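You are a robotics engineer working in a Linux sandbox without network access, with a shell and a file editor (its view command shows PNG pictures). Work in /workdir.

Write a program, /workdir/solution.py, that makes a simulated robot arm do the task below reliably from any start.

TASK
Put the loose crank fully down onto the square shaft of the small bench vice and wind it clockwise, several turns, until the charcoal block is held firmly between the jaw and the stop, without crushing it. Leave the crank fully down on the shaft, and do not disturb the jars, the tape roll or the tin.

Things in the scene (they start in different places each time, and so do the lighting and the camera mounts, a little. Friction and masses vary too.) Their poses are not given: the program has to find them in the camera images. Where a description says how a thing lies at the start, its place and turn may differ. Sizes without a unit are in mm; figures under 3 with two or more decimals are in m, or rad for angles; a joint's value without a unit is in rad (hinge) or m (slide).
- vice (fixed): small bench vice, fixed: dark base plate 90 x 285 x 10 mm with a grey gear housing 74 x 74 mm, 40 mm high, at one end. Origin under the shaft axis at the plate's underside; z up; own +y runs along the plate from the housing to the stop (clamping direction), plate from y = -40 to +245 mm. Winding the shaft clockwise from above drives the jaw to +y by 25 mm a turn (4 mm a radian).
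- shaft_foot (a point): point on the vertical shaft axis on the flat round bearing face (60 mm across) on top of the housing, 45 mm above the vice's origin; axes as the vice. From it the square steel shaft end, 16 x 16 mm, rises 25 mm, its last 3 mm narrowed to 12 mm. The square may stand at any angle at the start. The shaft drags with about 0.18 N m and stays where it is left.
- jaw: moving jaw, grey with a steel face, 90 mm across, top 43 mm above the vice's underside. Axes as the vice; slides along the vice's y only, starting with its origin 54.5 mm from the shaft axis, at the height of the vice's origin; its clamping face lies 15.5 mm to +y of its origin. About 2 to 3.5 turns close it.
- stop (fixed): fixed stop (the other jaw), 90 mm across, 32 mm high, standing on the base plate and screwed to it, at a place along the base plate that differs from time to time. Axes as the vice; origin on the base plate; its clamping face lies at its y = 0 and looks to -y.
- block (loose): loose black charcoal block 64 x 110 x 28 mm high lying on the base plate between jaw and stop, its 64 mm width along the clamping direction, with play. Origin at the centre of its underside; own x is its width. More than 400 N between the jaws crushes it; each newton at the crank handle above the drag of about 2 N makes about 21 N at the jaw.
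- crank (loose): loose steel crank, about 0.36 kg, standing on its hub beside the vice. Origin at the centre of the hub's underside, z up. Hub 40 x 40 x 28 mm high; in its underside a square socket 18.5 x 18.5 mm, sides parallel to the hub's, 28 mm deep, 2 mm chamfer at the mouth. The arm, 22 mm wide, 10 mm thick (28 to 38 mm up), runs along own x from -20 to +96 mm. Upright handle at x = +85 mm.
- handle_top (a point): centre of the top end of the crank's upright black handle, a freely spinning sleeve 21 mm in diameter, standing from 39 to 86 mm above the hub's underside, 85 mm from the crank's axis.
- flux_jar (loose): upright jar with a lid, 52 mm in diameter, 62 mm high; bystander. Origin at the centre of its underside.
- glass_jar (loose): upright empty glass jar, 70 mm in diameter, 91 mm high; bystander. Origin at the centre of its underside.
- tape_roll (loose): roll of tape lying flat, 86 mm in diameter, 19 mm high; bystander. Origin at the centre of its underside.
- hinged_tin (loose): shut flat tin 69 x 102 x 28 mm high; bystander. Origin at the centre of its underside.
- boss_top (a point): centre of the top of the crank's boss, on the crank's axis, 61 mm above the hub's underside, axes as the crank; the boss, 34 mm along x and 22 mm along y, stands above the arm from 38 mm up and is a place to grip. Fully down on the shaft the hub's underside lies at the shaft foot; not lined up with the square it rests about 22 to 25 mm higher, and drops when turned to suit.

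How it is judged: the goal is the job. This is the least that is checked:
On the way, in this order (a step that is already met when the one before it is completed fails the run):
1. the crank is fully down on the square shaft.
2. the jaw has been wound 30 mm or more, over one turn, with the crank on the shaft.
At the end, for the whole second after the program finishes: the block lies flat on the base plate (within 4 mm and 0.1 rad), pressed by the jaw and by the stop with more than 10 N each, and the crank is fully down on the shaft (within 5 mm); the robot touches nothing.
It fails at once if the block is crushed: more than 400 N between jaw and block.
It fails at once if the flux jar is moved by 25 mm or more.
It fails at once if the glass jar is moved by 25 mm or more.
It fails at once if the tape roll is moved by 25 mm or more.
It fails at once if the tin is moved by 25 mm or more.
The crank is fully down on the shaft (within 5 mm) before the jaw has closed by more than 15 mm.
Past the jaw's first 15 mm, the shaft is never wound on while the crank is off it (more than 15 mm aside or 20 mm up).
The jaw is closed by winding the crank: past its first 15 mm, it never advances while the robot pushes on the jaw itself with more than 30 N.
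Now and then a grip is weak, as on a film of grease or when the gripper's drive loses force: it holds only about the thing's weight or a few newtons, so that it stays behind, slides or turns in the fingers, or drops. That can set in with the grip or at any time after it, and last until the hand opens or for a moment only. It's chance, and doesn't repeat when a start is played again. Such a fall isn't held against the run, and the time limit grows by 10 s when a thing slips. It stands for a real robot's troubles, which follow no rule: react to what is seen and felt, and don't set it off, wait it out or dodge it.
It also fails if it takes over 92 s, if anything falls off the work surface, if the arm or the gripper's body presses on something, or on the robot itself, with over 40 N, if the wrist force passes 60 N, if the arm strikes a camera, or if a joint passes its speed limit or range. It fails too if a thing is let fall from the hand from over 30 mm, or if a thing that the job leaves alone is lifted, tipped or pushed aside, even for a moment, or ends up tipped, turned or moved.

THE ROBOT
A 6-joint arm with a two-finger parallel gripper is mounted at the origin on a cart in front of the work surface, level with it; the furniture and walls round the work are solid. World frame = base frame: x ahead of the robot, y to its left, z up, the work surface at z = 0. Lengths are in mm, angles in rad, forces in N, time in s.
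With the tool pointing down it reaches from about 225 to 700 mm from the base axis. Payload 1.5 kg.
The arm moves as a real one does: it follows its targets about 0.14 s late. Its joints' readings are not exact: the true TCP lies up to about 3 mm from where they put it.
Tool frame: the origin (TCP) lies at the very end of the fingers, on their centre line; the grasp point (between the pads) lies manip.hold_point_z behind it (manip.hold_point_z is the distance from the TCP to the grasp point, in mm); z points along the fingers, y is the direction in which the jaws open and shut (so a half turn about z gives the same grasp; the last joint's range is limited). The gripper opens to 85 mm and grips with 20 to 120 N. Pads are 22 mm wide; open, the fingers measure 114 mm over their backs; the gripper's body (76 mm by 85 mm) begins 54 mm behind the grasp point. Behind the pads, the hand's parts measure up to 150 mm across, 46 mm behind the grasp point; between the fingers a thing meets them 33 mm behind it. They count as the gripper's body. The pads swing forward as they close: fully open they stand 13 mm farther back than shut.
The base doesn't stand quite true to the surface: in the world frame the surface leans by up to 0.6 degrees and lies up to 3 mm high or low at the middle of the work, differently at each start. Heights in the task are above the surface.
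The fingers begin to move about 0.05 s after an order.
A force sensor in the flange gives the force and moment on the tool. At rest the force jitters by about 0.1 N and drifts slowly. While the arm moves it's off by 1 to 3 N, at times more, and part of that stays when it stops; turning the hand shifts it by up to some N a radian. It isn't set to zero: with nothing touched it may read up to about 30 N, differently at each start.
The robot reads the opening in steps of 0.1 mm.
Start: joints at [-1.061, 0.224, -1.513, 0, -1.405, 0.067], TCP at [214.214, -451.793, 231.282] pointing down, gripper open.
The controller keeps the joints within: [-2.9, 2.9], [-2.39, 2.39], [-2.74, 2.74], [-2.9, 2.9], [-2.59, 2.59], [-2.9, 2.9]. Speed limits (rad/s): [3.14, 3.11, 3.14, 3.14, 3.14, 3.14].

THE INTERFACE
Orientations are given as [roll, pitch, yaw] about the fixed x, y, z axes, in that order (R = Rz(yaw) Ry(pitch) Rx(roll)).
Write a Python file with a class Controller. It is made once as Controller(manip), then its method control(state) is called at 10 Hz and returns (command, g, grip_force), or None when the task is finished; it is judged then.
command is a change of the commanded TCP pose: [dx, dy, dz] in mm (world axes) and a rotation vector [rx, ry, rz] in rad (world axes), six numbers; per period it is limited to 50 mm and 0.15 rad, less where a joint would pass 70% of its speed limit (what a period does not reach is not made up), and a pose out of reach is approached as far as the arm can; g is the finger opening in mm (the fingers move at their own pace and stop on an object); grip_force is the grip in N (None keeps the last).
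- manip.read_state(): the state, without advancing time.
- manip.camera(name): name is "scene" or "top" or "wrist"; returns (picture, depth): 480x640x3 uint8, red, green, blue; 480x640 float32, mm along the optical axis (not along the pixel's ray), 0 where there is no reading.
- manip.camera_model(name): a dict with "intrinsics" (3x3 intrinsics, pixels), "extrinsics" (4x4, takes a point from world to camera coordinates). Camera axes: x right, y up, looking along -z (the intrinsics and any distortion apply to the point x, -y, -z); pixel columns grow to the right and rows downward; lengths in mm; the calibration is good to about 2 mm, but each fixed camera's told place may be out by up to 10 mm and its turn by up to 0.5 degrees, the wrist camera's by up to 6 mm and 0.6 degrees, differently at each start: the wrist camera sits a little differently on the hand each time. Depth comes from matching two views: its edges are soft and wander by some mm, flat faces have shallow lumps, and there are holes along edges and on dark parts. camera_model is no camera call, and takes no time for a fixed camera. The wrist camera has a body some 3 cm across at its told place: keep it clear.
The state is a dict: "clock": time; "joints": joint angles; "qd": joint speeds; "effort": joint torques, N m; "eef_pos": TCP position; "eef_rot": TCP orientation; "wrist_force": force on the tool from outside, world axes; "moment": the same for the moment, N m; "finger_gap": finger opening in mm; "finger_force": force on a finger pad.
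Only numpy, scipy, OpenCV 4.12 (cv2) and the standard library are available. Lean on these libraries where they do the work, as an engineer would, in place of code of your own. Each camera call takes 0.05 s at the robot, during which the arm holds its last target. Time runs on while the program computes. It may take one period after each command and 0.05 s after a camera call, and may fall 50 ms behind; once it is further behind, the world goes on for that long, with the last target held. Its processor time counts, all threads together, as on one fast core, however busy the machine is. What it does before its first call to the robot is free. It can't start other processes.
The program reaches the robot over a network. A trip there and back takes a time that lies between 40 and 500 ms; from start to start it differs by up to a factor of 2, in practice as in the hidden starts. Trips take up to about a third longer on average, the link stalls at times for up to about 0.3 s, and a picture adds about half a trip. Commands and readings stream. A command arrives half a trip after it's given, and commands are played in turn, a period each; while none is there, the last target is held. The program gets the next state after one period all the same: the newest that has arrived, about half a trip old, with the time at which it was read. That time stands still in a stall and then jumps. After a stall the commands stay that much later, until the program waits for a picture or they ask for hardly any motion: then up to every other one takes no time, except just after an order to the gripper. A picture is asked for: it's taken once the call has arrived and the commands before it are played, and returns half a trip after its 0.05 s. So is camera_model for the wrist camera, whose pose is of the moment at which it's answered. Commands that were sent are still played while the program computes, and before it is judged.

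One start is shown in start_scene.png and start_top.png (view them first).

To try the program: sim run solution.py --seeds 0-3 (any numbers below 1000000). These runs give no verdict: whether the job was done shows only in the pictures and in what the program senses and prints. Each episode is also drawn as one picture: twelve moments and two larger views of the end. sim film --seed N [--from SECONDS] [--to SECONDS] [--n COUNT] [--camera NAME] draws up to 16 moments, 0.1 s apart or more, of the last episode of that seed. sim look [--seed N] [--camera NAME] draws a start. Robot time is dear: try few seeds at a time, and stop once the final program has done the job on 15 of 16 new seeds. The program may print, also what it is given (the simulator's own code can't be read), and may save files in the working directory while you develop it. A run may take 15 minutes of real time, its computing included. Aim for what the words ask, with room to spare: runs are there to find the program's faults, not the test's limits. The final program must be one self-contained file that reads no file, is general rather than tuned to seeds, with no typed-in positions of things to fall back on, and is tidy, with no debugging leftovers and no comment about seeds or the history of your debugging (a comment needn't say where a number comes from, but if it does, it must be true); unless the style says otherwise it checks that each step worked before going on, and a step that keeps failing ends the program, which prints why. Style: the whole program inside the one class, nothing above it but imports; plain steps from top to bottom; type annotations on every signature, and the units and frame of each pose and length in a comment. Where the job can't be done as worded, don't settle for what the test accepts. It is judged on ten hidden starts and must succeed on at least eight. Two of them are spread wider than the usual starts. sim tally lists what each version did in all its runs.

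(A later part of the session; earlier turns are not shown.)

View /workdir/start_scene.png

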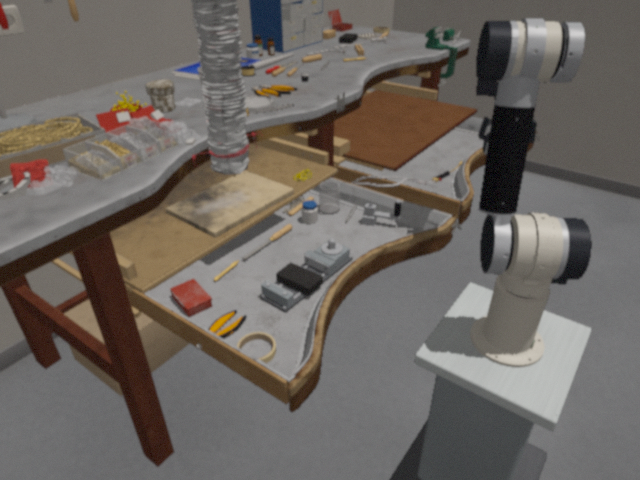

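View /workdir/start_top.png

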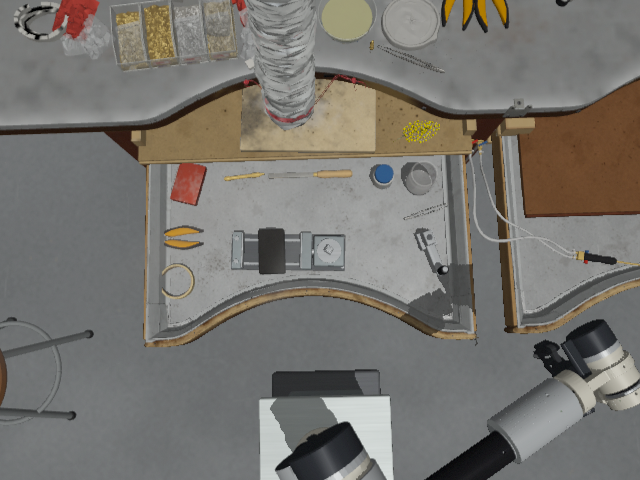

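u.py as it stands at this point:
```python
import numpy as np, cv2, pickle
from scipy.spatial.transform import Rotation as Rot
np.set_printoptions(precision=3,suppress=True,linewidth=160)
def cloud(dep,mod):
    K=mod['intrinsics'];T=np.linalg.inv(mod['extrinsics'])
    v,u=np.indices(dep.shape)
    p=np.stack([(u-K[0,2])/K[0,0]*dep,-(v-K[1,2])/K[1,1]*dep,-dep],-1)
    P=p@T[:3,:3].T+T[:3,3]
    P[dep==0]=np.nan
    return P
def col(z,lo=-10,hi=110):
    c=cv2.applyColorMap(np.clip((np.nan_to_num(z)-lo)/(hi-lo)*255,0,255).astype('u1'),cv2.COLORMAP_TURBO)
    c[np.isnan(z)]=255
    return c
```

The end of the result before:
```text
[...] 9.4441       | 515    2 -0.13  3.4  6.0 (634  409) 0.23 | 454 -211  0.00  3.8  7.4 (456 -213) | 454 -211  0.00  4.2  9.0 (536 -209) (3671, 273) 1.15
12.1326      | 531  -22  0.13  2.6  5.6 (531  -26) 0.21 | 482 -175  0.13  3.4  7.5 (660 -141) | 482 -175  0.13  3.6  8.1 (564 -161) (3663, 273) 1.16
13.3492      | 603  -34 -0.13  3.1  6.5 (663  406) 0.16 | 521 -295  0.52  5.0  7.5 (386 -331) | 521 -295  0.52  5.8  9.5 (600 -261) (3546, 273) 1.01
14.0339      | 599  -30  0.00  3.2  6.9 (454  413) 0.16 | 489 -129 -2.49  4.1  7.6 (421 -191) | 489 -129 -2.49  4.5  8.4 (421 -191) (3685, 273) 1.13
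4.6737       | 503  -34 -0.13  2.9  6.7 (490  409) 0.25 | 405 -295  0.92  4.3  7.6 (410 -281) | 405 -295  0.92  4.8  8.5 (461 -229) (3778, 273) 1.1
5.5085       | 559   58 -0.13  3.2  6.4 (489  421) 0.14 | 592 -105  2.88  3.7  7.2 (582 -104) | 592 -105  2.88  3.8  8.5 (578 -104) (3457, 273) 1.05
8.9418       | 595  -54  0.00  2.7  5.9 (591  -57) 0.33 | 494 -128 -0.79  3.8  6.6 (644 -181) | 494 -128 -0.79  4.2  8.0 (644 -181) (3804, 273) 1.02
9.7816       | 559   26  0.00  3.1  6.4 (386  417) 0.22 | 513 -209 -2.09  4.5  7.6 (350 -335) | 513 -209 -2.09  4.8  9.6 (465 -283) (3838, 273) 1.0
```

```bash
cd /workdir; cat > work.py <<'E'
from typing import Any, Generator, Optional, Sequence

import cv2
import numpy as np
from scipy import ndimage
from scipy.optimize import least_squares
from scipy.spatial.transform import Rotation


class Controller:
    """Puts the crank on the vice's shaft and winds the jaw up against the block.

    Units are mm, rad, N and s. A pose is [x, y, z, roll, pitch, yaw] and a cloud is an array of
    points [..., 3]; both are in the world frame unless a comment names another frame. Each step
    is a generator that yields one order to the robot per period and returns its result.
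    """

    Order = tuple[np.ndarray, float, float]
    Step = Generator[Order, None, Any]

    # Shapes as boxes (x0, x1, y0, y1, z0, z1, corner radius), mm in the thing's own frame.
    CRANK = np.array([(-20, 20, -20, 20, 0, 28, 0),  # hub
                      (-20, 96, -11, 11, 28, 38, 0),  # arm
                      (-17, 17, -11, 11, 28, 61, 0),  # boss
                      (74.5, 95.5, -10.5, 10.5, 28, 87, 10.5)])  # handle
    VICE = np.array([(-45, 45, -40, 245, 0, 10, 0),  # plate
                     (-37, 37, -37, 37, 0, 42, 0),  # housing
                     (-8, 8, -8, 8, 0, 70, 0),  # shaft
                     (-45, 45, 42, 70, 0, 43, 0)])  # jaw
    # Poses in which the crank can rest, relative to the surface below it: upright, on the tip of
    # its arm, on either side, down on the shaft and on top of the shaft.
    RESTS = np.array([(0, 0, 0, 0, 0, 0), (0, 0, 7, 0, 0.35, 0), (0, 0, 25, 1.77, 0, 0),
                      (0, 0, 25, -1.77, 0, 0), (0, 0, 45, 0, 0, 0), (0, 0, 68, 0, 0, 0)])
    HANDLE = np.array([85.0, 0.0, 74.0])  # where the handle is gripped, mm in the crank's frame
    RADIUS = HANDLE[0]  # mm
    LEAD = 25 / (2 * np.pi)  # jaw travel, mm per rad of the shaft
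    PLAY = 0.17  # free turn of the socket on the square to either side, rad
    TIGHT = 11.0  # push on the handle that clamps the block with about 180 N
    SLACK = 1.6  # push on the handle at which it is let go, N
    PERIOD = 0.1  # s

    # Height maps cover the arm's reach: corner (mm, world), cell size (mm), cells along x and y.
    MAP_CORNER, MAP_CELL, MAP_SIZE = np.array([225.0, -500.0]), 4.0, (135, 250)
    # The entries of a pose that a fit may adjust.
    LEVEL, BETWEEN_PADS, FREE = [0, 1, 2, 5], [0, 2, 4], [0, 1, 2, 3, 4, 5]

    def __init__(self, manip: Any) -> None:
        self.manip = manip
        self.state: dict = {}
        self.steps = self.run()

        # The hand.
        self.pose = np.zeros(6)  # commanded TCP pose
        self.opening, self.grip = 36.0, 40.0  # commanded finger opening (mm) and grip (N)
        self.thickness = 22.0  # of the part last gripped, mm
        self.zero = np.zeros(3)  # wrist force read just before that grip, N in world axes
        self.last_grip = np.zeros(2)  # world xy at which the fingers last held something, mm
        self.held = np.zeros(6)  # the held crank's pose in the tool frame
        self.camera_place = np.zeros(3)  # told place of the wrist camera, mm in the tool frame
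        self.camera_error = np.zeros(3)  # error of that place, mm in the tool frame

        # The scene, as measured.
        self.bare = np.zeros(self.MAP_SIZE, bool)  # cells with nothing standing on the surface
        self.foot = np.zeros(3)  # shaft foot, mm in the world frame
        self.slope = np.zeros(2)  # rise of the surface per mm of world x and y
        self.square = 0.0  # world yaw of a side of the shaft's square at the start
        self.travel = 0.0  # of the jaw until the block is caught, mm
        self.obstacles = np.zeros(0)  # world bearings from the shaft of things the arm would sweep

        # The winding.
        self.angle = 0.0  # commanded world yaw of the crank, counting whole turns
        self.centre = np.zeros(3)  # foot of the axis about which the hand circles, mm, world frame
        self.lift = 0.0  # how far the crank is raised over an obstacle, 0 to 1

        self.crank_outlines = [self.outline(self.CRANK, rest, 16) for rest in self.RESTS]
        self.vice_outline = self.outline(self.VICE, np.zeros(6), 20)[::3]
        self.vice_outline[(self.vice_outline[:, 1] > 75) & (self.vice_outline[:, 3] > 5), 3] = 42  # block, stop

    def control(self, state: dict) -> Optional[Order]:
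        self.state = state
        try:
            return next(self.steps, None)
        except RuntimeError as reason:
            print(f"Stopped: {reason}.")
            return None

    # ------------------------------------------------------------------ the job

    def run(self) -> Step:
        # 1. Find the vice, and the likeliest places of the crank, with the top camera.
        self.read_start()
        vice, cranks = self.survey()

        # 2. Measure the vice with the wrist camera, and correct the top camera's offset by it.
        yield from self.measure_shaft(vice)
        yield from self.find_obstacles()
        yield from self.measure_stop(vice)
        cranks[:, :2] += self.foot[:2] - vice[:2]
        cranks[:, 2] = self.surface(cranks[:, :2])
        self.bare = ndimage.shift(self.bare, (self.foot[:2] - vice[:2]) / self.MAP_CELL, order=0)

        # 3. Put the crank down on the shaft.
        crank = yield from self.find_crank(cranks[0], cranks[:, :2])
        for _ in range(5):
            guess = yield from self.mount(crank)
            crank = yield from self.find_crank(guess, [self.last_grip, self.foot[:2], crank[:2]])
            if self.is_seated(crank):
                break
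            print("The crank is not down on the shaft yet.")
        else:
            raise RuntimeError("the crank could not be put on the shaft")

        # 4. Wind until the block is tight, and see that the crank stays where it is let go.
        self.angle = crank[5]
        contact = self.contact_angle(self.nearest(self.square, self.angle, np.pi / 2))
        for _ in range(5):
            tight = (yield from self.take_handle(crank)) and (yield from self.wind(contact))
            yield from self.let_go()
            crank = yield from self.find_crank(np.r_[self.foot, 0, 0, self.angle], [self.foot[:2]])
            if not self.is_seated(crank):
                raise RuntimeError("the crank has come off the shaft")
            sprung = (self.nearest(crank[5], self.angle, 2 * np.pi) - self.angle) * self.RADIUS  # mm
            if tight and sprung < 15:
                print(f"Done: block clamped; the handle went back {sprung:.0f} mm when let go, "
                      f"and the hub is {crank[2] - self.foot[2]:.1f} mm from the shaft foot.")
                return
            print("The block is not clamped yet.")
        raise RuntimeError("the block could not be clamped")

    # ------------------------------------------------------------------ measuring the scene

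    def read_start(self) -> None:
        self.pose = self.unwrap(self.seen_pose())
        camera = np.linalg.inv(self.manip.camera_model("wrist")["extrinsics"])[:3, 3]
        self.camera_place = self.to_own(self.pose, camera)

    def survey(self) -> tuple[np.ndarray, np.ndarray]:
        """The rough pose of the vice, and rough poses that the crank may have, likeliest first."""
        picture, depth = self.manip.camera("top")
        model = self.manip.camera_model("top")
        points = self.cloud(depth, model)
        floor = np.median(points[np.abs(points[..., 2]) < 25, 2])  # world z, mm
        heights = self.height_map(points[points[..., 2] < floor + 130]) - floor

        # The block and the handle are black. Black gives little depth, so assume its height.
        light = picture.max(axis=2)
        camera = np.linalg.inv(model["extrinsics"])[:3, 3]
        dark = light < 0.43 * np.median(light[np.abs(points[..., 2] - floor) < 5])
        rays = self.cloud(np.ones_like(depth), model)[dark] - camera
        black = np.isfinite(self.height_map(camera + rays * (floor + 70 - camera[2]) / rays[:, 2:]))

        def penalty(cells: np.ndarray, allowed: float) -> np.ndarray:
            return np.clip(ndimage.distance_transform_edt(~cells) * self.MAP_CELL - allowed, 0, 12) / 4

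        vice = self.match(heights, self.vice_outline, 20, penalty(black, 25), 145j)[0, 1:]
        own = self.to_own(vice, self.map_points(0))
        on_vice = (np.abs(own[..., 0]) < 58) & (np.abs(own[..., 1] - 102) < 148)
        heights[on_vice] = 0
        black &= ndimage.maximum_filter(heights, 5) > 50
        cranks = []
        for crank in self.match(heights, self.crank_outlines[0], 30, penalty(black, 6), self.RADIUS)[:, 1:]:
            if all(np.linalg.norm(crank[:2] - other[:2]) > 100 for other in cranks):
                cranks.append(crank)
        on_crank = self.distance(self.CRANK, self.to_own(cranks[0], self.map_points(30))) < 14
        self.bare = (on_crank | (np.abs(ndimage.maximum_filter(heights, 3)) < 18)) & ~on_vice
        self.note("survey", vice, np.array(cranks[:4])[:, [0, 1, 5]].ravel())
        return vice, np.array(cranks[:4])

    def measure_shaft(self, vice: np.ndarray) -> Step:
        """Two views half a turn apart give both the shaft and the wrist camera's own error."""
        feet, corners, slopes = [], [], []
        for yaw in (-np.pi / 2, np.pi / 2):
            points = yield from self.look(vice[:2], 125, yaw)
            floor = self.floor_plane(points)
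            top = self.face(points, vice[:2], 28, floor @ np.r_[vice[:2], 1] + 68, 8, "shaft")
            centre = top.mean(axis=0)
            feet.append(np.r_[centre, floor @ np.r_[centre, 1] + 45])
            corners.append(np.mean(((top - centre) @ [1, 1j]) ** 4))
            slopes.append(floor[:2])
        self.foot = np.mean(feet, axis=0)
        self.square = np.angle(-np.sum(corners)) / 4
        self.slope = np.mean(slopes, axis=0)
        # A surface seen off z = 0 is as likely the camera's error as its own: split the difference.
        error = np.r_[(feet[1] - feet[0])[:2] / 2, (self.foot[2] - 45) / 2]
        self.foot[2] -= error[2]
        self.camera_error = self.turn(self.pose).inv().apply(error)
        if np.linalg.norm(error) > 15:
            raise RuntimeError("the two views of the shaft disagree")

    def find_obstacles(self) -> Step:
        """Looks for anything that reaches up into the sweep of the crank's arm."""
        points = (yield from self.look(self.foot[:2] + [0, 25], 240, np.pi / 2)) - self.foot
        reach = np.linalg.norm(points[..., :2], axis=-1)
        in_sweep = (reach > 30) & (reach < 101) & (points[..., 2] > 24) & (points[..., 2] < 60)
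        points = points[ndimage.binary_opening(in_sweep, np.ones((2, 2)))]
        self.obstacles = np.arctan2(points[:, 1], points[:, 0])
        self.note("obstacles", len(points), np.sum(in_sweep), (np.linalg.norm(points[:, :2], axis=1).min(), points[:, 2].max(), self.obstacles.min(), self.obstacles.max()) if len(points) else 0)
        if len(points):
            print("Something stands in the sweep of the crank's arm: the arm will be lifted over it.")

    def measure_stop(self, vice: np.ndarray) -> Step:
        """Finds how far the jaw has to travel."""
        guess = self.foot[:2] + 216 * self.unit(vice[5] + np.pi / 2)
        points = yield from self.look(guess, 125, np.pi / 2)
        floor = self.floor_plane(points)
        heights = np.nan_to_num(points[..., 2] - points[..., :2] @ floor[:2] - floor[2])
        points[..., 2] = cv2.medianBlur(heights.astype(np.float32), 5)
        stop = self.face(points, guess, 65, 43, 3, "stop").mean(axis=0)
        # Less half the stop's thickness, the block's width and the jaw face's distance at the start.
        self.travel = np.linalg.norm(stop - self.foot[:2]) - 13.5 - 64 - 70
        self.note("vice", self.foot, self.square, "travel", self.travel, self.camera_error)
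        if not 25 < self.travel < 100:
            raise RuntimeError(f"a jaw travel of {self.travel:.0f} mm does not fit this vice")

    def find_crank(self, guess: Optional[np.ndarray], spots: Sequence[np.ndarray]) -> Step:
        """The crank's pose, from a close look at the guess or else a search round the xy spots."""
        if guess is not None and (crank := (yield from self.inspect(guess))) is not None:
            return crank
        for spot in spots:
            guess = yield from self.search(spot)
            if guess is not None and (crank := (yield from self.inspect(guess))) is not None:
                return crank
        raise RuntimeError("the crank is nowhere to be seen")

    def inspect(self, guess: np.ndarray) -> Step:
        """A close look at the crank: its pose, or None if it is not near the guess."""
        yaw = self.winding_yaw() if self.is_seated(guess) else self.grip_yaw(guess)
        spot = self.to_world(guess, [35, 0, 30])[:2] + 25 * self.unit(yaw)
        points = yield from self.look(spot, max(130, guess[2] + 118), yaw)
        return self.fit_crank(self.above_floor(points), guess)

    def search(self, spot: np.ndarray) -> Step:
        """A wide look round an xy spot: the crank's pose however it rests, or None."""
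        yaw = np.arctan2(spot[1], spot[0]) + np.pi / 2
        points = yield from self.look(spot + 35 * self.unit(yaw), 260, yaw)
        heights = self.height_map(points[points[..., 2] < 180]) - self.surface(self.map_points(0)[..., :2])
        found = [self.match(heights, outline, 8)[0] + np.r_[0, rest]
                 for outline, rest in zip(self.crank_outlines, self.RESTS)]
        self.note("search", np.array(found))
        points = self.above_floor(points)
        for guess in np.array(sorted(found, key=lambda row: row[0]))[:3, 1:]:
            crank = self.fit_crank(points, self.raised(guess, self.surface(guess[:2])))
            if crank is not None:
                return crank
        return None

    def surface(self, xy: np.ndarray) -> np.ndarray:
        """World z of the work surface at world xy, mm."""
        return self.foot[2] - 45 + (xy - self.foot[:2]) @ self.slope

    def is_seated(self, crank: np.ndarray) -> bool:
        return bool(np.linalg.norm(crank[:2] - self.foot[:2]) < 6 and abs(crank[2] - self.foot[2]) < 3.5)

    # ------------------------------------------------------------------ mounting the crank

    def mount(self, crank: np.ndarray) -> Step:
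        """One try at moving the crank onto the shaft. Returns its likely pose, None if it fell."""
        upright = self.turn(crank).as_matrix()[2, 2] > 0.75
        if not (yield from self.pick(crank, upright)):
            yield from self.let_go()
            return crank
        if upright and self.check_hold():
            seat = self.choose_seat()
            yield from self.carry(self.raised(self.hand_for(seat), 32))
            if self.check_hold() and (yield from self.insert(seat)):
                yield from self.let_go()
                return seat
        if self.is_gripping():
            return (yield from self.set_down())
        print("The crank has slipped out of the fingers.")
        yield from self.let_go()
        return None

    def pick(self, crank: np.ndarray, upright: bool) -> Step:
        """Grips the boss and lifts the crank a little. False if the grip did not come about."""
        if upright:
            # Across the boss, towards the centre of mass.
            grasp = self.combine(crank, np.array([9, 0, 37, np.pi, 0, self.grip_yaw(crank) - crank[5]]))
        else:
            # Along the boss, the hand leaning away from the hub so that it can stand the crank up.
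            side = np.sign(self.turn(crank).as_matrix()[2, 1])
            grasp = self.unwrap(np.r_[self.to_world(crank, [0, -3 * side, 53]), np.pi, 0.55,
                                      crank[5] - side * np.pi / 2])
            if abs(grasp[5] - np.arctan2(grasp[1], grasp[0])) > 2.6:
                grasp[4:] = -grasp[4], grasp[5] + np.pi
        self.held = self.combine(self.inverse(grasp), crank)
        if not (yield from self.grasp(self.unwrap(grasp), 22 if upright else 34, 34, 100)):
            return False
        yield from self.move(self.raised(self.pose, 25), 150)
        yield from self.settle()
        return True

    def check_hold(self) -> bool:
        """Measures how the crank sits in the fingers. False if it has slid, turned or dropped."""
        if not self.is_gripping():
            return False
        # The strip of the crank seen between the fingers, in the frame in which it should be.
        own = self.to_own(self.combine(self.seen_pose(), self.held), self.scan()[::2, ::2])
        strip = own[(np.abs(own - [17, 0, 44]) < [47, 6, 32]).all(axis=-1)]
        if len(strip) < 30:
            self.opening = self.thickness + 14
            return False
        slip = self.align(strip, np.zeros(6), self.BETWEEN_PADS, 4)
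        slip = self.align(strip, slip, self.BETWEEN_PADS, 0.7)
        self.note("hold", slip[[0, 2, 4]], len(strip), np.median(np.abs(self.distance(self.CRANK, self.to_own(slip, strip)))))
        self.held = self.combine(self.held, slip)
        tilt = np.arccos(np.clip(-self.turn(self.held).as_matrix()[2, 2], -1, 1))
        return bool(np.abs(slip[:3]).max() < 6 and tilt < 0.1)

    def choose_seat(self) -> np.ndarray:
        """The crank's pose on the square that suits the wrist and begins and ends clear of obstacles."""
        first = self.nearest(self.square, 1.5 - self.held[5], np.pi / 2)
        yaw = max((first, first - np.pi / 2, first - np.pi),
                  key=lambda yaw: min(self.clearance(yaw) - 0.4, self.clearance(self.contact_angle(yaw)) - 0.9, 0))
        return np.r_[self.foot, 0, 0, yaw]

    def carry(self, goal: np.ndarray) -> Step:
        """Takes the TCP to the goal pose, with the held crank well above the tallest thing about."""
        corners = np.array([(-20, 0, 0), (20, 0, 0), (96, 0, 28)])  # mm in the crank's frame
        hang = max(pose[2] - self.to_world(self.combine(pose, self.held), corners)[:, 2].min()
                   for pose in (self.pose, goal))
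        height = max(self.surface(goal[:2]) + 110 + hang, self.pose[2])
        yield from self.move(np.r_[self.pose[:2], height, self.pose[3:]])
        yield from self.move(np.r_[goal[:2], height, goal[3:]])
        if self.is_gripping():
            yield from self.move(goal, 200)
        yield from self.settle()

    def insert(self, seat: np.ndarray) -> Step:
        """Lowers the socket over the square, and while it will not go down tries it turned a little.

        False if the crank is still in the hand and not down.
        """
        heading = seat[5]
        for turn in (0, -0.26, 0.26, -0.52, -0.78, -1.04):
            seat[5] = heading + turn
            goal = self.hand_for(seat)
            if turn:
                yield from self.move(np.r_[goal[:2], self.pose[2] + 3, goal[3:]])
                yield from self.settle()
            yield from self.creep(self.raised(goal, -2))
            firm = self.check_hold()
            above = self.combine(self.seen_pose(), self.held)[2] - self.foot[2]  # mm
            self.note("insert", turn, above, self.seen_pose()[:3] - goal[:3])
            if not self.is_gripping() or above < 10:
                return True
            if not firm:
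                break
        return False

    def set_down(self) -> Step:
        """Stands the held crank on a bare spot, to be gripped anew. Returns its pose there."""
        print("Standing the crank on the surface for a new grip.")
        cells = self.map_points(0)[..., :2]
        room = np.minimum(ndimage.distance_transform_edt(self.bare) * self.MAP_CELL, 90)
        room -= 0.05 * np.linalg.norm(cells - self.pose[:2], axis=-1) + 90 * (np.linalg.norm(cells, axis=-1) > 600)
        spot = cells[np.unravel_index(room.argmax(), self.MAP_SIZE)]
        # A hand that has to lean far leans sideways, where the wrist has room, and no lower than it
        # must: the crank rocks the last of the way by itself.
        goal = self.hand_for(np.zeros(6))
        goal[4] = np.clip(goal[4], -1, 1)
        goal[5] = np.clip(self.pose[5], -2, 2) if abs(goal[4]) < 0.5 else -np.sign(goal[4]) * np.pi / 2
        goal[:2] += spot - self.to_world(self.combine(goal, self.held), [38, 0, 0])[:2]
        goal[2] += self.surface(spot)
        self.note("set down", spot, room.max(), goal)
        yield from self.carry(self.raised(goal, 30))
        if not self.is_gripping():
            yield from self.let_go()
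            return None
        yield from self.creep(self.raised(goal, -6))
        crank = self.combine(self.seen_pose(), self.held)
        yield from self.let_go()
        return np.r_[crank[:2], self.surface(crank[:2]), 0, 0, crank[5]]

    def grip_yaw(self, crank: np.ndarray) -> float:
        """The hand's world yaw along the crank's arm, of the two the one that suits the last joint."""
        return self.nearest(crank[5], np.arctan2(crank[1], crank[0]) + 1.15, np.pi)

    def hand_for(self, crank: np.ndarray) -> np.ndarray:
        """The TCP pose that puts the held crank at the given pose."""
        return self.unwrap(self.combine(crank, self.inverse(self.held)))

    # ------------------------------------------------------------------ winding

    def take_handle(self, crank: np.ndarray) -> Step:
        """Grips the handle. A light grip slides before it overloads the wrist; lifting needs more."""
        handle = self.to_world(crank, self.HANDLE)
        x, y = handle[:2] - self.foot[:2]
        self.angle = self.nearest(np.arctan2(y, x), self.angle, 2 * np.pi)
        self.centre, self.lift = self.foot.copy(), 0.0
        self.centre += handle - self.to_world(self.hand_on_handle(), [0, 0, -self.manip.hold_point_z])
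        return (yield from self.grasp(self.hand_on_handle(), 21, 38, 80 if len(self.obstacles) else 25))

    def wind(self, contact: float) -> Step:
        """Winds until the block is tight, near the crank yaw `contact`, and eases off again.

        False if the handle slipped out or met something else first.
        """
        speed = 0.0  # along the handle's circle, mm/s
        while True:
            push, behind = self.feel_handle()
            left = (self.angle - contact) * self.RADIUS  # along the circle, mm
            self.note("  w", np.array([left, left + behind, push, *(self.state["wrist_force"] - self.zero), self.state["finger_gap"], self.state["finger_force"], self.lift]))
            if not self.is_gripping():
                print("The handle has slipped out of the fingers.")
                break
            if push > self.TIGHT or np.linalg.norm(self.state["wrist_force"] - self.zero) > 32:
                break
            if left < -200:
                raise RuntimeError("the jaw has gone past where the block should be")
            speed = min(speed + 15, 70 if self.lift else 110, 16 if push > 6.5 else max(16, 1.5 * (left - 35)))
            # Whatever the link's delay, the order never runs far ahead of the arm.
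            yield self.turn_handle(-np.clip(6 + 0.3 * speed - behind, 0, speed * self.PERIOD))
        tight = self.is_gripping() and push > self.TIGHT and left < 100 and not self.lift
        self.note("tight", tight, left + behind, push)
        if tight:
            print(f"Tight with {push:.1f} N on the handle, {-left / self.RADIUS * self.LEAD:+.1f} mm from the jaw's expected stop.")

        # Under load the screw runs back, and a handle let go then would fling the jaw open.
        eased = 0.0  # along the circle, mm
        while self.is_gripping() and (self.lift or (eased < 26 and push > self.SLACK)):
            step = 4.0 if self.lift else np.clip(0.25 * (push - self.SLACK), 0.3, 1.5)
            eased += step
            yield self.turn_handle(step)
            push, behind = self.feel_handle()
            self.note("  e", eased, left + eased + behind, push, self.state["wrist_force"] - self.zero)
        yield from self.settle()
        self.note("eased", eased, self.feel_handle()[0], self.state["wrist_force"] - self.zero)
        return tight and self.is_gripping()

    def feel_handle(self) -> tuple[float, float]:
        """The clockwise push on the handle (N), and how far the hand is behind its order (mm)."""
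        x, y, _ = self.to_world(self.seen_pose(), [0, 0, -self.manip.hold_point_z]) - self.centre
        seen = self.nearest(np.arctan2(y, x), self.angle, 2 * np.pi)
        force = self.state["wrist_force"] - self.zero
        return force[:2] @ self.unit(seen + np.pi / 2), (seen - self.angle) * self.RADIUS

    def turn_handle(self, step: float) -> Order:
        """The order to go `step` mm anticlockwise, giving way to radial and vertical force."""
        force = self.state["wrist_force"] - self.zero
        outward = self.unit(self.angle + self.feel_handle()[1] / self.RADIUS)
        self.centre[:2] += 0.015 * (force[:2] @ outward) * outward
        if not self.lift:
            self.centre[2] = min(self.centre[2] + 0.015 * (force[2] - 1), self.foot[2] + 2.5)
        # Rise ahead of an obstacle, and do not turn over it until fully up.
        near = min(self.clearance(self.angle), self.clearance(self.angle - 0.35)) < 0.22
        self.lift = float(np.clip(self.lift + (0.15 if near else -0.15), 0, 1))
        if self.lift == 1 or step > 0 or self.clearance(self.angle + step / self.RADIUS) > 0.22:
            self.angle += step / self.RADIUS
        return self.order(self.hand_on_handle())

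    def hand_on_handle(self) -> np.ndarray:
        """The TCP pose for the crank's commanded angle and lift.

        The hand leans back to keep the wrist clear of what is behind the vice. Fully lifted, the hub
        is 14 mm up the square and the crank tilts within its play, which raises the arm's end 24 mm.
        """
        tilt = Rotation.from_rotvec(0.12 * self.lift * np.r_[self.unit(self.angle - np.pi / 2), 0])
        arm = self.RADIUS * self.unit(self.angle)
        handle = self.centre + [0, 0, 14 * self.lift] + tilt.apply(np.r_[arm, self.HANDLE[2] + arm @ self.slope])
        hand = tilt * Rotation.from_euler("xyz", [np.pi, 0.25, self.winding_yaw()])
        return self.unwrap(np.r_[handle + hand.apply([0, 0, self.manip.hold_point_z]), hand.as_euler("xyz")])

    def winding_yaw(self) -> float:
        """The hand's world yaw that has the camera towards the base, short of the last joint's limit."""
        return np.arctan2(self.foot[1], self.foot[0]) + 2.7

    def contact_angle(self, start: float) -> float:
        """The crank's yaw when the jaw catches the block, if it begins lined up with the square at `start`."""
        return start - self.PLAY - self.travel / self.LEAD

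    def clearance(self, yaw: float) -> float:
        """The angle from the crank's arm at this world yaw to the nearest obstacle."""
        return np.abs(self.nearest(self.obstacles, yaw, 2 * np.pi) - yaw).min(initial=np.pi)

    # ------------------------------------------------------------------ arm and fingers

    def order(self, pose: np.ndarray) -> Order:
        """The order that takes the commanded TCP to `pose`."""
        change = np.r_[pose[:3] - self.pose[:3], (self.turn(pose) * self.turn(self.pose).inv()).as_rotvec()]
        self.pose = pose
        if self.is_gripping():
            self.last_grip = self.state["eef_pos"][:2]
        return change, self.opening, self.grip

    def move(self, goal: np.ndarray, speed: float = 350.0, pivot: Sequence[float] = (0, 0, 0)) -> Step:
        """Moves the TCP to `goal` at `speed` mm/s, with `pivot` (mm, tool frame) on a straight line."""
        start, end = (np.r_[self.to_world(pose, pivot), pose[3:]] for pose in (self.pose, goal))
        duration = max(np.linalg.norm(goal[:3] - self.pose[:3]) / speed,
                       np.linalg.norm(goal[3:] - self.pose[3:]) / 1.35)
        rates = np.convolve(np.ones(int(duration / self.PERIOD) + 1), np.ones(4))
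        for share in np.cumsum(rates) / rates.sum():
            pose = start + share * (end - start)
            pose[:3] -= self.turn(pose).apply(pivot)
            yield self.order(pose)

    def settle(self) -> Step:
        """Waits until the arm has come to rest at its order."""
        for _ in range(30):
            yield self.order(self.pose)
            off = np.linalg.norm(self.state["eef_pos"] - self.pose[:3])  # mm
            if off < 3 and np.abs(self.state["qd"]).max() < 0.015:
                return
        self.note("unsettled", self.state["eef_pos"] - self.pose[:3])
        if off > 10:
            raise RuntimeError(f"the arm stays {off:.0f} mm short of its goal")

    def creep(self, goal: np.ndarray) -> Step:
        """Moves slowly to `goal` or into contact, giving way sideways. Returns the mm left to go."""
        zero = self.state["wrist_force"]
        way = (goal - self.pose)[:3] / np.linalg.norm((goal - self.pose)[:3])
        for _ in range(80):
            force = self.state["wrist_force"] - zero
            ahead = (self.pose[:3] - self.state["eef_pos"]) @ way  # mm
            left = (goal - self.pose)[:3] @ way  # mm
            self.note("  c", left, ahead, force)
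            if -force @ way > 10:
                yield self.order(self.pose - np.r_[way * max(ahead - 0.5, 0), 0, 0, 0])
                break
            if left < 0.1 and ahead < 1.5:
                break
            # The order stays within 5 mm of the arm, which bounds the force whatever the delay.
            step = way * np.clip(min(5 - ahead, left), 0, 2.5) + 0.03 * (force - way * (force @ way))
            yield self.order(self.pose + np.r_[step, 0, 0, 0])
        yield from self.settle()
        return (goal - self.pose)[:3] @ way

    def grasp(self, pose: np.ndarray, thickness: float, run_in: float, force: float) -> Step:
        """Creeps the last `run_in` mm to the TCP pose and grips a part `thickness` mm thick with `force` N."""
        self.thickness, self.opening = thickness, thickness + 14
        ready = np.r_[self.to_world(pose, [0, 0, -run_in]), pose[3:]]
        yield from self.move(np.r_[ready[:2], max(self.pose[2] - 15, ready[2]), ready[3:]])
        yield from self.move(ready, 250)
        yield from self.settle()
        if (yield from self.creep(pose)) > 6:
            print("The fingers met something on the way to the grip.")
            return False
        self.zero = self.state["wrist_force"]
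        self.opening, self.grip = 0.0, force
        for _ in range(20):
            before = self.state
            yield self.order(self.pose)
            gap = self.state["finger_gap"]
            if gap < thickness + 9 and before["finger_gap"] - gap < 0.3 and self.state["clock"] > before["clock"]:
                break
        self.note("gripped", self.state["finger_gap"], self.state["finger_force"], self.state["wrist_force"] - self.zero)
        return self.is_gripping()

    def let_go(self) -> Step:
        """Opens the fingers and draws them back."""
        self.opening = self.thickness + 16
        for _ in range(20):
            yield self.order(self.pose)
            if self.state["finger_gap"] > self.opening - 3:
                break
        self.note("opened", self.state["wrist_force"] - self.zero)
        yield from self.move(np.r_[self.to_world(self.pose, [0, 0, -65]), self.pose[3:]], 250)

    def is_gripping(self) -> bool:
        """Whether the fingers are shut on the part they went for."""
        return self.opening == 0 and abs(self.state["finger_gap"] - self.thickness) < 4

    def seen_pose(self) -> np.ndarray:
        """The TCP pose as the robot last read it."""
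        return np.r_[self.state["eef_pos"], self.state["eef_rot"]]

    # ------------------------------------------------------------------ depth pictures

    def look(self, spot: np.ndarray, height: float, yaw: float) -> Step:
        """The cloud seen with the wrist camera over the xy `spot`, the TCP at world z `height`."""
        pivot = (self.camera_place - self.camera_error) * [1, 1, 0]
        goal = np.r_[spot, height, np.pi, 0, yaw]
        goal[:3] -= self.turn(goal).apply(pivot)
        goal[:2] *= min(1, 690 / np.linalg.norm(goal[:2]))  # within reach
        if self.pose[2] < 120:
            yield from self.move(np.r_[self.pose[:2], 130, self.pose[3:]])
        yield from self.move(goal, pivot=pivot)
        yield from self.settle()
        return self.scan()

    def scan(self) -> np.ndarray:
        """The wrist camera's cloud, corrected for the error of its mount."""
        depth = self.manip.camera("wrist")[1]
        points = self.cloud(depth, self.manip.camera_model("wrist"))
        return points - self.turn(self.pose).apply(self.camera_error)

    @staticmethod
    def cloud(depth: np.ndarray, model: dict) -> np.ndarray:
        """One world point per pixel, NaN where there is no depth."""
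        k, place = model["intrinsics"], np.linalg.inv(model["extrinsics"])
        row, column = np.indices(depth.shape)
        rays = np.dstack([(column - k[0, 2]) / k[0, 0], (k[1, 2] - row) / k[1, 1], -np.ones(depth.shape)])
        return (rays * np.where(depth > 0, depth, np.nan)[..., None]) @ place[:3, :3].T + place[:3, 3]

    @staticmethod
    def floor_plane(points: np.ndarray) -> np.ndarray:
        """The work surface in a cloud, as (a, b, c) of z = a x + b y + c."""
        low = points[::6, ::6][np.abs(points[::6, ::6, 2]) < 18]
        if len(low) < 100:
            raise RuntimeError("the work surface is not in view")
        basis = np.c_[low[:, :2], np.ones(len(low))]
        plane = np.array([0, 0, np.median(low[:, 2])])
        for band in (5, 3, 1.5, 1, 1):
            near = np.abs(basis @ plane - low[:, 2]) < band
            plane = np.linalg.lstsq(basis[near], low[near, 2], rcond=None)[0]
        return plane

    @staticmethod
    def face(points: np.ndarray, centre: np.ndarray, radius: float, z: float, band: float, name: str) -> np.ndarray:
        """The xy points of a level face near `centre`: within `radius` of its middle and `band` of `z`, mm."""
        level = points[np.abs(points[..., 2] - z) < band, :2]
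        for _ in range(4):
            face = level[np.linalg.norm(level - centre, axis=1) < radius]
            if len(face) < 50:
                raise RuntimeError(f"the {name} is not where the top camera put it")
            centre = face.mean(axis=0)
        return face

    def above_floor(self, points: np.ndarray) -> np.ndarray:
        """A thinned cloud without the surface, the fingers and the vice's housing."""
        points = points[::2, ::2]
        height = points[..., 2] - self.surface(points[..., :2])
        housing = (np.linalg.norm(points[..., :2] - self.foot[:2], axis=-1) < 52) & (height < 48)
        return points[(height > 6) & (points[..., 2] < self.pose[2] - 8) & ~housing]

    def height_map(self, points: np.ndarray) -> np.ndarray:
        """The highest world z in each cell of the map, minus infinity where there is no point."""
        index = np.round((points[:, :2] - self.MAP_CORNER) / self.MAP_CELL).astype(int)
        inside = ((index >= 0) & (index < self.MAP_SIZE)).all(axis=1)
        heights = np.full(self.MAP_SIZE, -np.inf)
        np.maximum.at(heights, tuple(index[inside].T), points[inside, 2])
        return heights

    def map_points(self, z: float) -> np.ndarray:
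        """The world point at height `z` of each cell of the map."""
        x, y = np.indices(self.MAP_SIZE) * self.MAP_CELL + self.MAP_CORNER[:, None, None]
        return np.dstack([x, y, np.full(self.MAP_SIZE, z)])

    # ------------------------------------------------------------------ finding shapes

    def outline(self, boxes: np.ndarray, rest: np.ndarray, margin: float) -> np.ndarray:
        """A shape at the pose `rest` as seen from above, with `margin` mm of free room round it.

        Rows of (x, y, least height, greatest height), mm in the frame that `rest` is given in.
        """
        steps = np.arange(-1, 1, self.MAP_CELL / 260) * 260
        x, y, z = np.meshgrid(steps[np.abs(steps) < 125], steps[steps > -125], np.arange(0, 160, 2.0), indexing="ij")
        inside = self.distance(boxes, self.to_own(rest, np.stack([x, y, z], axis=-1))) < 0.5
        top = np.where(inside, z, 0).max(axis=2)
        low, high = ndimage.minimum_filter(top, 3), np.maximum(ndimage.maximum_filter(top, 3), z[inside].min())
        near = ndimage.distance_transform_edt(top == 0) * self.MAP_CELL <= margin
        return np.dstack([x[..., 0], y[..., 0], low, high])[near & (np.indices(top.shape).sum(axis=0) % 2 == 0)]

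    def match(self, heights: np.ndarray, outline: np.ndarray, cap: float,
              penalty: Optional[np.ndarray] = None, part: complex = 0j) -> np.ndarray:
        """For each yaw the best place of an outline on a height map: rows of (cost, pose), best first.

        The cost is the mean height error, no cell counting for more than `cap` mm, plus the map
        `penalty` at the point `part` (x + iy, mm in the outline's frame).
        """
        spots, low, high = outline[:, :2] @ [1, 1j], outline[:, 2], outline[:, 3]
        # Only cells as high as the shape's top near its origin can hold that top.
        anchor = np.argmax(low - 0.01 * np.abs(spots) - 1000 * (np.abs(spots) > 10))
        fitting = (heights > low[anchor] - cap / 1.5) & (heights < high[anchor] + cap)
        cells = np.argwhere(fitting & (np.linalg.norm(self.map_points(0), axis=-1) < 700))
        if not len(cells):
            return np.array([[np.inf, 0, 0, 0, 0, 0, 0]])
        pad = 70  # cells
        heights = np.pad(heights, pad, constant_values=-np.inf)
        penalty = np.zeros_like(heights) if penalty is None else np.pad(penalty, pad, mode="edge")
        stride = np.array([heights.shape[1], 1])
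        found = []
        for yaw in np.linspace(-np.pi, np.pi, 48, endpoint=False):
            offsets = (np.r_[spots, part, 0] - spots[anchor]) * np.exp(1j * yaw)
            offsets = np.c_[offsets.real, offsets.imag]
            index = ((cells + pad) @ stride)[:, None] + np.round(offsets[:-1] / self.MAP_CELL).astype(int) @ stride
            seen = heights.take(index[:, :-1])
            error = np.where(np.isinf(seen), cap / 2, np.clip(np.maximum(low - seen, seen - high), 0, cap))
            cost = error.mean(axis=1) + penalty.take(index[:, -1])
            place = self.MAP_CORNER + self.MAP_CELL * cells[cost.argmin()] + offsets[-1]
            found.append((cost.min(), *place, 0, 0, 0, yaw))
        return np.array(sorted(found))

    def fit_crank(self, points: np.ndarray, guess: np.ndarray) -> Optional[np.ndarray]:
        """The crank's pose fitted to the points near a guess, or None if they are not the crank."""
        pose = guess
        for reach, free in ((14, self.LEVEL), (7, self.LEVEL), (5, self.FREE), (3, self.FREE)):
            near = points[self.distance(self.CRANK, self.to_own(pose, points)) < reach]
            if len(near) < 100:
                return None
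            pose = self.align(near, pose, free, reach / 4)
        if np.abs(pose[3:5]).max() < 0.08:
            pose = self.align(near, pose * [1, 1, 1, 0, 0, 1], self.LEVEL, 1)
        own = self.to_own(pose, near)
        on = own[np.abs(self.distance(self.CRANK, own)) < 1.5]
        at_boss, at_handle = np.sum((on[:, 0] < 20) & (on[:, 2] > 42)), np.sum(on[:, 2] > 65)
        self.note("fit", pose, pose - guess, len(on) / len(near), len(near), at_boss, at_handle)
        return pose if len(on) > 0.72 * len(near) and at_boss > 40 and at_handle > 20 else None

    def align(self, points: np.ndarray, pose: np.ndarray, free: list[int], scatter: float) -> np.ndarray:
        """Adjusts the `free` entries of the crank's pose to points that scatter by `scatter` mm."""
        points = points[::len(points) // 500 + 1]
        units = np.diag([1, 1, 1, 0.02, 0.02, 0.02])[free]
        fit = least_squares(lambda x: self.distance(self.CRANK, self.to_own(pose + x @ units, points)),
                            np.zeros(len(free)), loss="cauchy", f_scale=scatter, ftol=1e-3, max_nfev=25)
        return pose + fit.x @ units

    @staticmethod
    def distance(boxes: np.ndarray, own: np.ndarray) -> np.ndarray:
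        """Signed distance from a shape's surface, mm, of points given in the shape's frame."""
        low, high, corner = boxes[:, 0:6:2], boxes[:, 1:6:2], boxes[:, 6]
        out = np.abs(own[..., None, :] - (low + high) / 2) - (high - low) / 2
        x, y, z = out[..., 0] + corner, out[..., 1] + corner, out[..., 2]
        side = np.hypot(np.maximum(x, 0), np.maximum(y, 0)) + np.minimum(np.maximum(x, y), 0) - corner
        return (np.hypot(np.maximum(side, 0), np.maximum(z, 0)) + np.minimum(np.maximum(side, z), 0)).min(axis=-1)

    # ------------------------------------------------------------------ geometry

    @staticmethod
    def turn(pose: np.ndarray) -> Rotation:
        return Rotation.from_euler("xyz", pose[3:])

    def to_world(self, pose: np.ndarray, own: Sequence[float]) -> np.ndarray:
        """Points given in the frame of `pose`, brought to the frame that `pose` is given in."""
        return self.turn(pose).apply(own) + pose[:3]

    def to_own(self, pose: np.ndarray, points: np.ndarray) -> np.ndarray:
        """The reverse of to_world."""
        return (points - pose[:3]) @ self.turn(pose).as_matrix()

    def combine(self, pose: np.ndarray, own: np.ndarray) -> np.ndarray:
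        """As to_world, for a pose."""
        return np.r_[self.to_world(pose, own[:3]), (self.turn(pose) * self.turn(own)).as_euler("xyz")]

    def inverse(self, pose: np.ndarray) -> np.ndarray:
        return np.r_[self.to_own(pose, np.zeros(3)), self.turn(pose).inv().as_euler("xyz")]

    def unwrap(self, pose: np.ndarray) -> np.ndarray:
        """A TCP pose with its angles counted so that moving between two keeps the last joint in range."""
        yaw = self.nearest(pose[5], np.arctan2(pose[1], pose[0]), 2 * np.pi)
        return np.r_[pose[:3], pose[3] % (2 * np.pi), pose[4], yaw]

    @staticmethod
    def raised(pose: np.ndarray, rise: float) -> np.ndarray:
        return pose + [0, 0, rise, 0, 0, 0]

    @staticmethod
    def unit(angle: float) -> np.ndarray:
        return np.array([np.cos(angle), np.sin(angle)])

    @staticmethod
    def nearest(angle: Any, target: float, period: float) -> Any:
        """An angle, or an array of them, plus the whole periods that bring it nearest to `target`."""
        return angle + period * np.round((target - angle) / period)
E
cat > build.sh <<'E'
grep -v "self.note(" work.py > solution.py
cat work.py devtail.py > dev.py
E
sh build.sh
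cat > off5.py <<'E'
from u import *
import glob,time
import work
class M:
    hold_point_z=18.7
    def camera(s,n):return s.p[:2]
    def camera_model(s,n):return s.p[2]
m=M();t=time.time();c=work.Controller(m);print(time.time()-t,[len(o) for o in c.crank_outlines],len(c.vice_outline));c.note=lambda *a:print(*a)
for k in ('24.9384','23.2443','19.8531','12.6182'):
    m.p=pickle.load(open(f'data/top_{k}.pkl','rb'))['top'];t=time.time();c.survey();print(time.time()-t)
for k,ii in (('13.3492',(8,9,10)),('5.5085',(8,9))):
    d=pickle.load(open(f'data/r_{k}.pkl','rb'));V=d['vars'];c.foot=V['foot'];c.slope=V['slope'];c.camera_error=V['camera_error']
    for i in ii:
        m.p=d['pics'][i];st=m.p[3];c.pose=np.r_[st['eef_pos'],st['eef_rot']]
        def look(*a):
            return c.scan()
            yield
        c.look=look;t=time.time()
        try: next(c.search(np.array([500,0.])))
        except StopIteration as e: print(k,i,'->',e.value,time.time()-t)
E
OMP_NUM_THREADS=1 python3 off5.py
```

```text
2.277712345123291 [281, 302, 382, 382, 281, 281] 436
survey [609. -96.   0.   0.   0.   0.] [ 473.    -300.      -0.916  397.     392.       3.011  641.    -196.      -2.487  397.     152.      -1.44 ]
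1.104024887084961
survey [545.556  52.488   0.      0.      0.     -0.131] [ 477.    -292.       0.785  437.     412.       0.131  657.    -128.      -1.963]
0.8948545455932617
survey [520.512  23.444   0.      0.      0.      0.131] [ 517.    -308.      -2.618  361.    -348.       0.     669.    -156.      -2.88 ]
1.0109872817993164
survey [509. -64.   0.   0.   0.   0.] [ 413.    -300.      -0.393  653.    -140.      -2.094  569.    -344.       3.011]
0.9869451522827148
search [[   3.278  677.    -172.       0.       0.       0.       1.702]
 [   3.086  673.    -180.       7.       0.       0.35     1.571]
 [   1.283  601.609 -211.061   25.       1.77     0.       1.963]
 [   2.143  631.928 -196.      25.      -1.77     0.       2.094]
 [   3.892  501.    -432.      45.       0.       0.       1.571]
 [   3.089  517.    -416.      68.       0.       0.       1.702]]
fit [ 600.037 -212.811   27.548    1.761    0.005    1.972] [-1.572 -1.75  -1.243 -0.009  0.005  0.008] 0.848692403486924 1606 143 69
13.3492 8 -> [ 600.037 -212.811   27.548    1.761    0.005    1.972] 0.6284675598144531
search [[   3.257  537.    -344.       0.       0.       0.       2.749]
 [   3.535  682.044 -167.932    7.       0.       0.35     1.702]
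 [   1.948  597.609 -215.061   25.       1.77     0.       1.963]
 [   2.56   606.929 -188.273   25.      -1.77     0.      -2.88 ]
 [   2.54   641.    -172.      45.       0.       0.      -3.011]
 [   2.069  669.     -80.      68.       0.       0.      -2.356]]
fit [ 598.482 -212.969   28.925    1.768    0.009    1.974] [ 0.873  2.093  0.158 -0.002  0.009  0.01 ] 0.8690176322418136 1191 137 87
13.3492 9 -> [ 598.482 -212.969   28.925    1.768    0.009    1.974] 1.2795732021331787
search [[   3.323  489.    -348.       0.       0.       0.       0.916]
 [   3.123  677.    -180.       7.       0.       0.35     1.571]
 [   1.387  601.609 -211.061   25.       1.77     0.       1.963]
 [   2.223  631.928 -196.      25.      -1.77     0.       2.094]
 [   3.777  501.    -432.      45.       0.       0.      -2.356]
 [   2.468  581.    -372.      68.       0.       0.       2.487]]
fit [ 600.181 -213.307   27.744    1.758    0.008    1.973] [-1.428 -2.245 -1.046 -0.012  0.008  0.01 ] 0.8386904761904762 1680 136 89
13.3492 10 -> [ 600.181 -213.307   27.744    1.758    0.008    1.973] 0.6022567749023438
search [[   2.759  645.    -172.       0.       0.       0.       1.963]
 [   2.822  652.061 -152.609    7.       0.       0.35    -1.963]
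 [   2.281  524.727  -22.071   25.       1.77     0.      -1.833]
 [   2.383  501.273  -17.929   25.      -1.77     0.      -1.833]
 [   2.592  605.    -276.      45.       0.       0.      -2.749]
 [   2.351  613.    -236.      68.       0.       0.       2.618]]
fit [525.412 -16.158  24.87    1.73    0.024  -1.803] [ 0.684  5.913 -0.59  -0.04   0.024  0.029] 0.8930434782608696 1150 0 3
fit [496.442 -17.805  20.188  -1.411   0.007  -1.773] [-4.83   0.124 -5.165  0.359  0.007  0.06 ] 0.7577413479052824 549 0 0
5.5085 8 -> None 0.6783521175384521
search [[  2.415 629.    -84.      0.      0.      0.     -3.142]
 [  2.431 629.    -84.      7.      0.      0.35   -3.142]
 [  1.638 524.727 -22.071  25.      1.77    0.     -1.833]
 [  2.408 638.657 -82.343  25.     -1.77    0.      2.356]
 [  2.105 613.    -64.     45.      0.      0.      2.618]
 [  1.998 601.    -52.     68.      0.      0.      1.702]]
fit [523.879 -17.804  24.782   1.761   0.011  -1.82 ] [-0.848  4.267 -0.678 -0.009  0.011  0.013] 0.8556111508220158 1399 178 121
5.5085 9 -> [523.879 -17.804  24.782   1.761   0.011  -1.82 ] 1.5413627624511719
```

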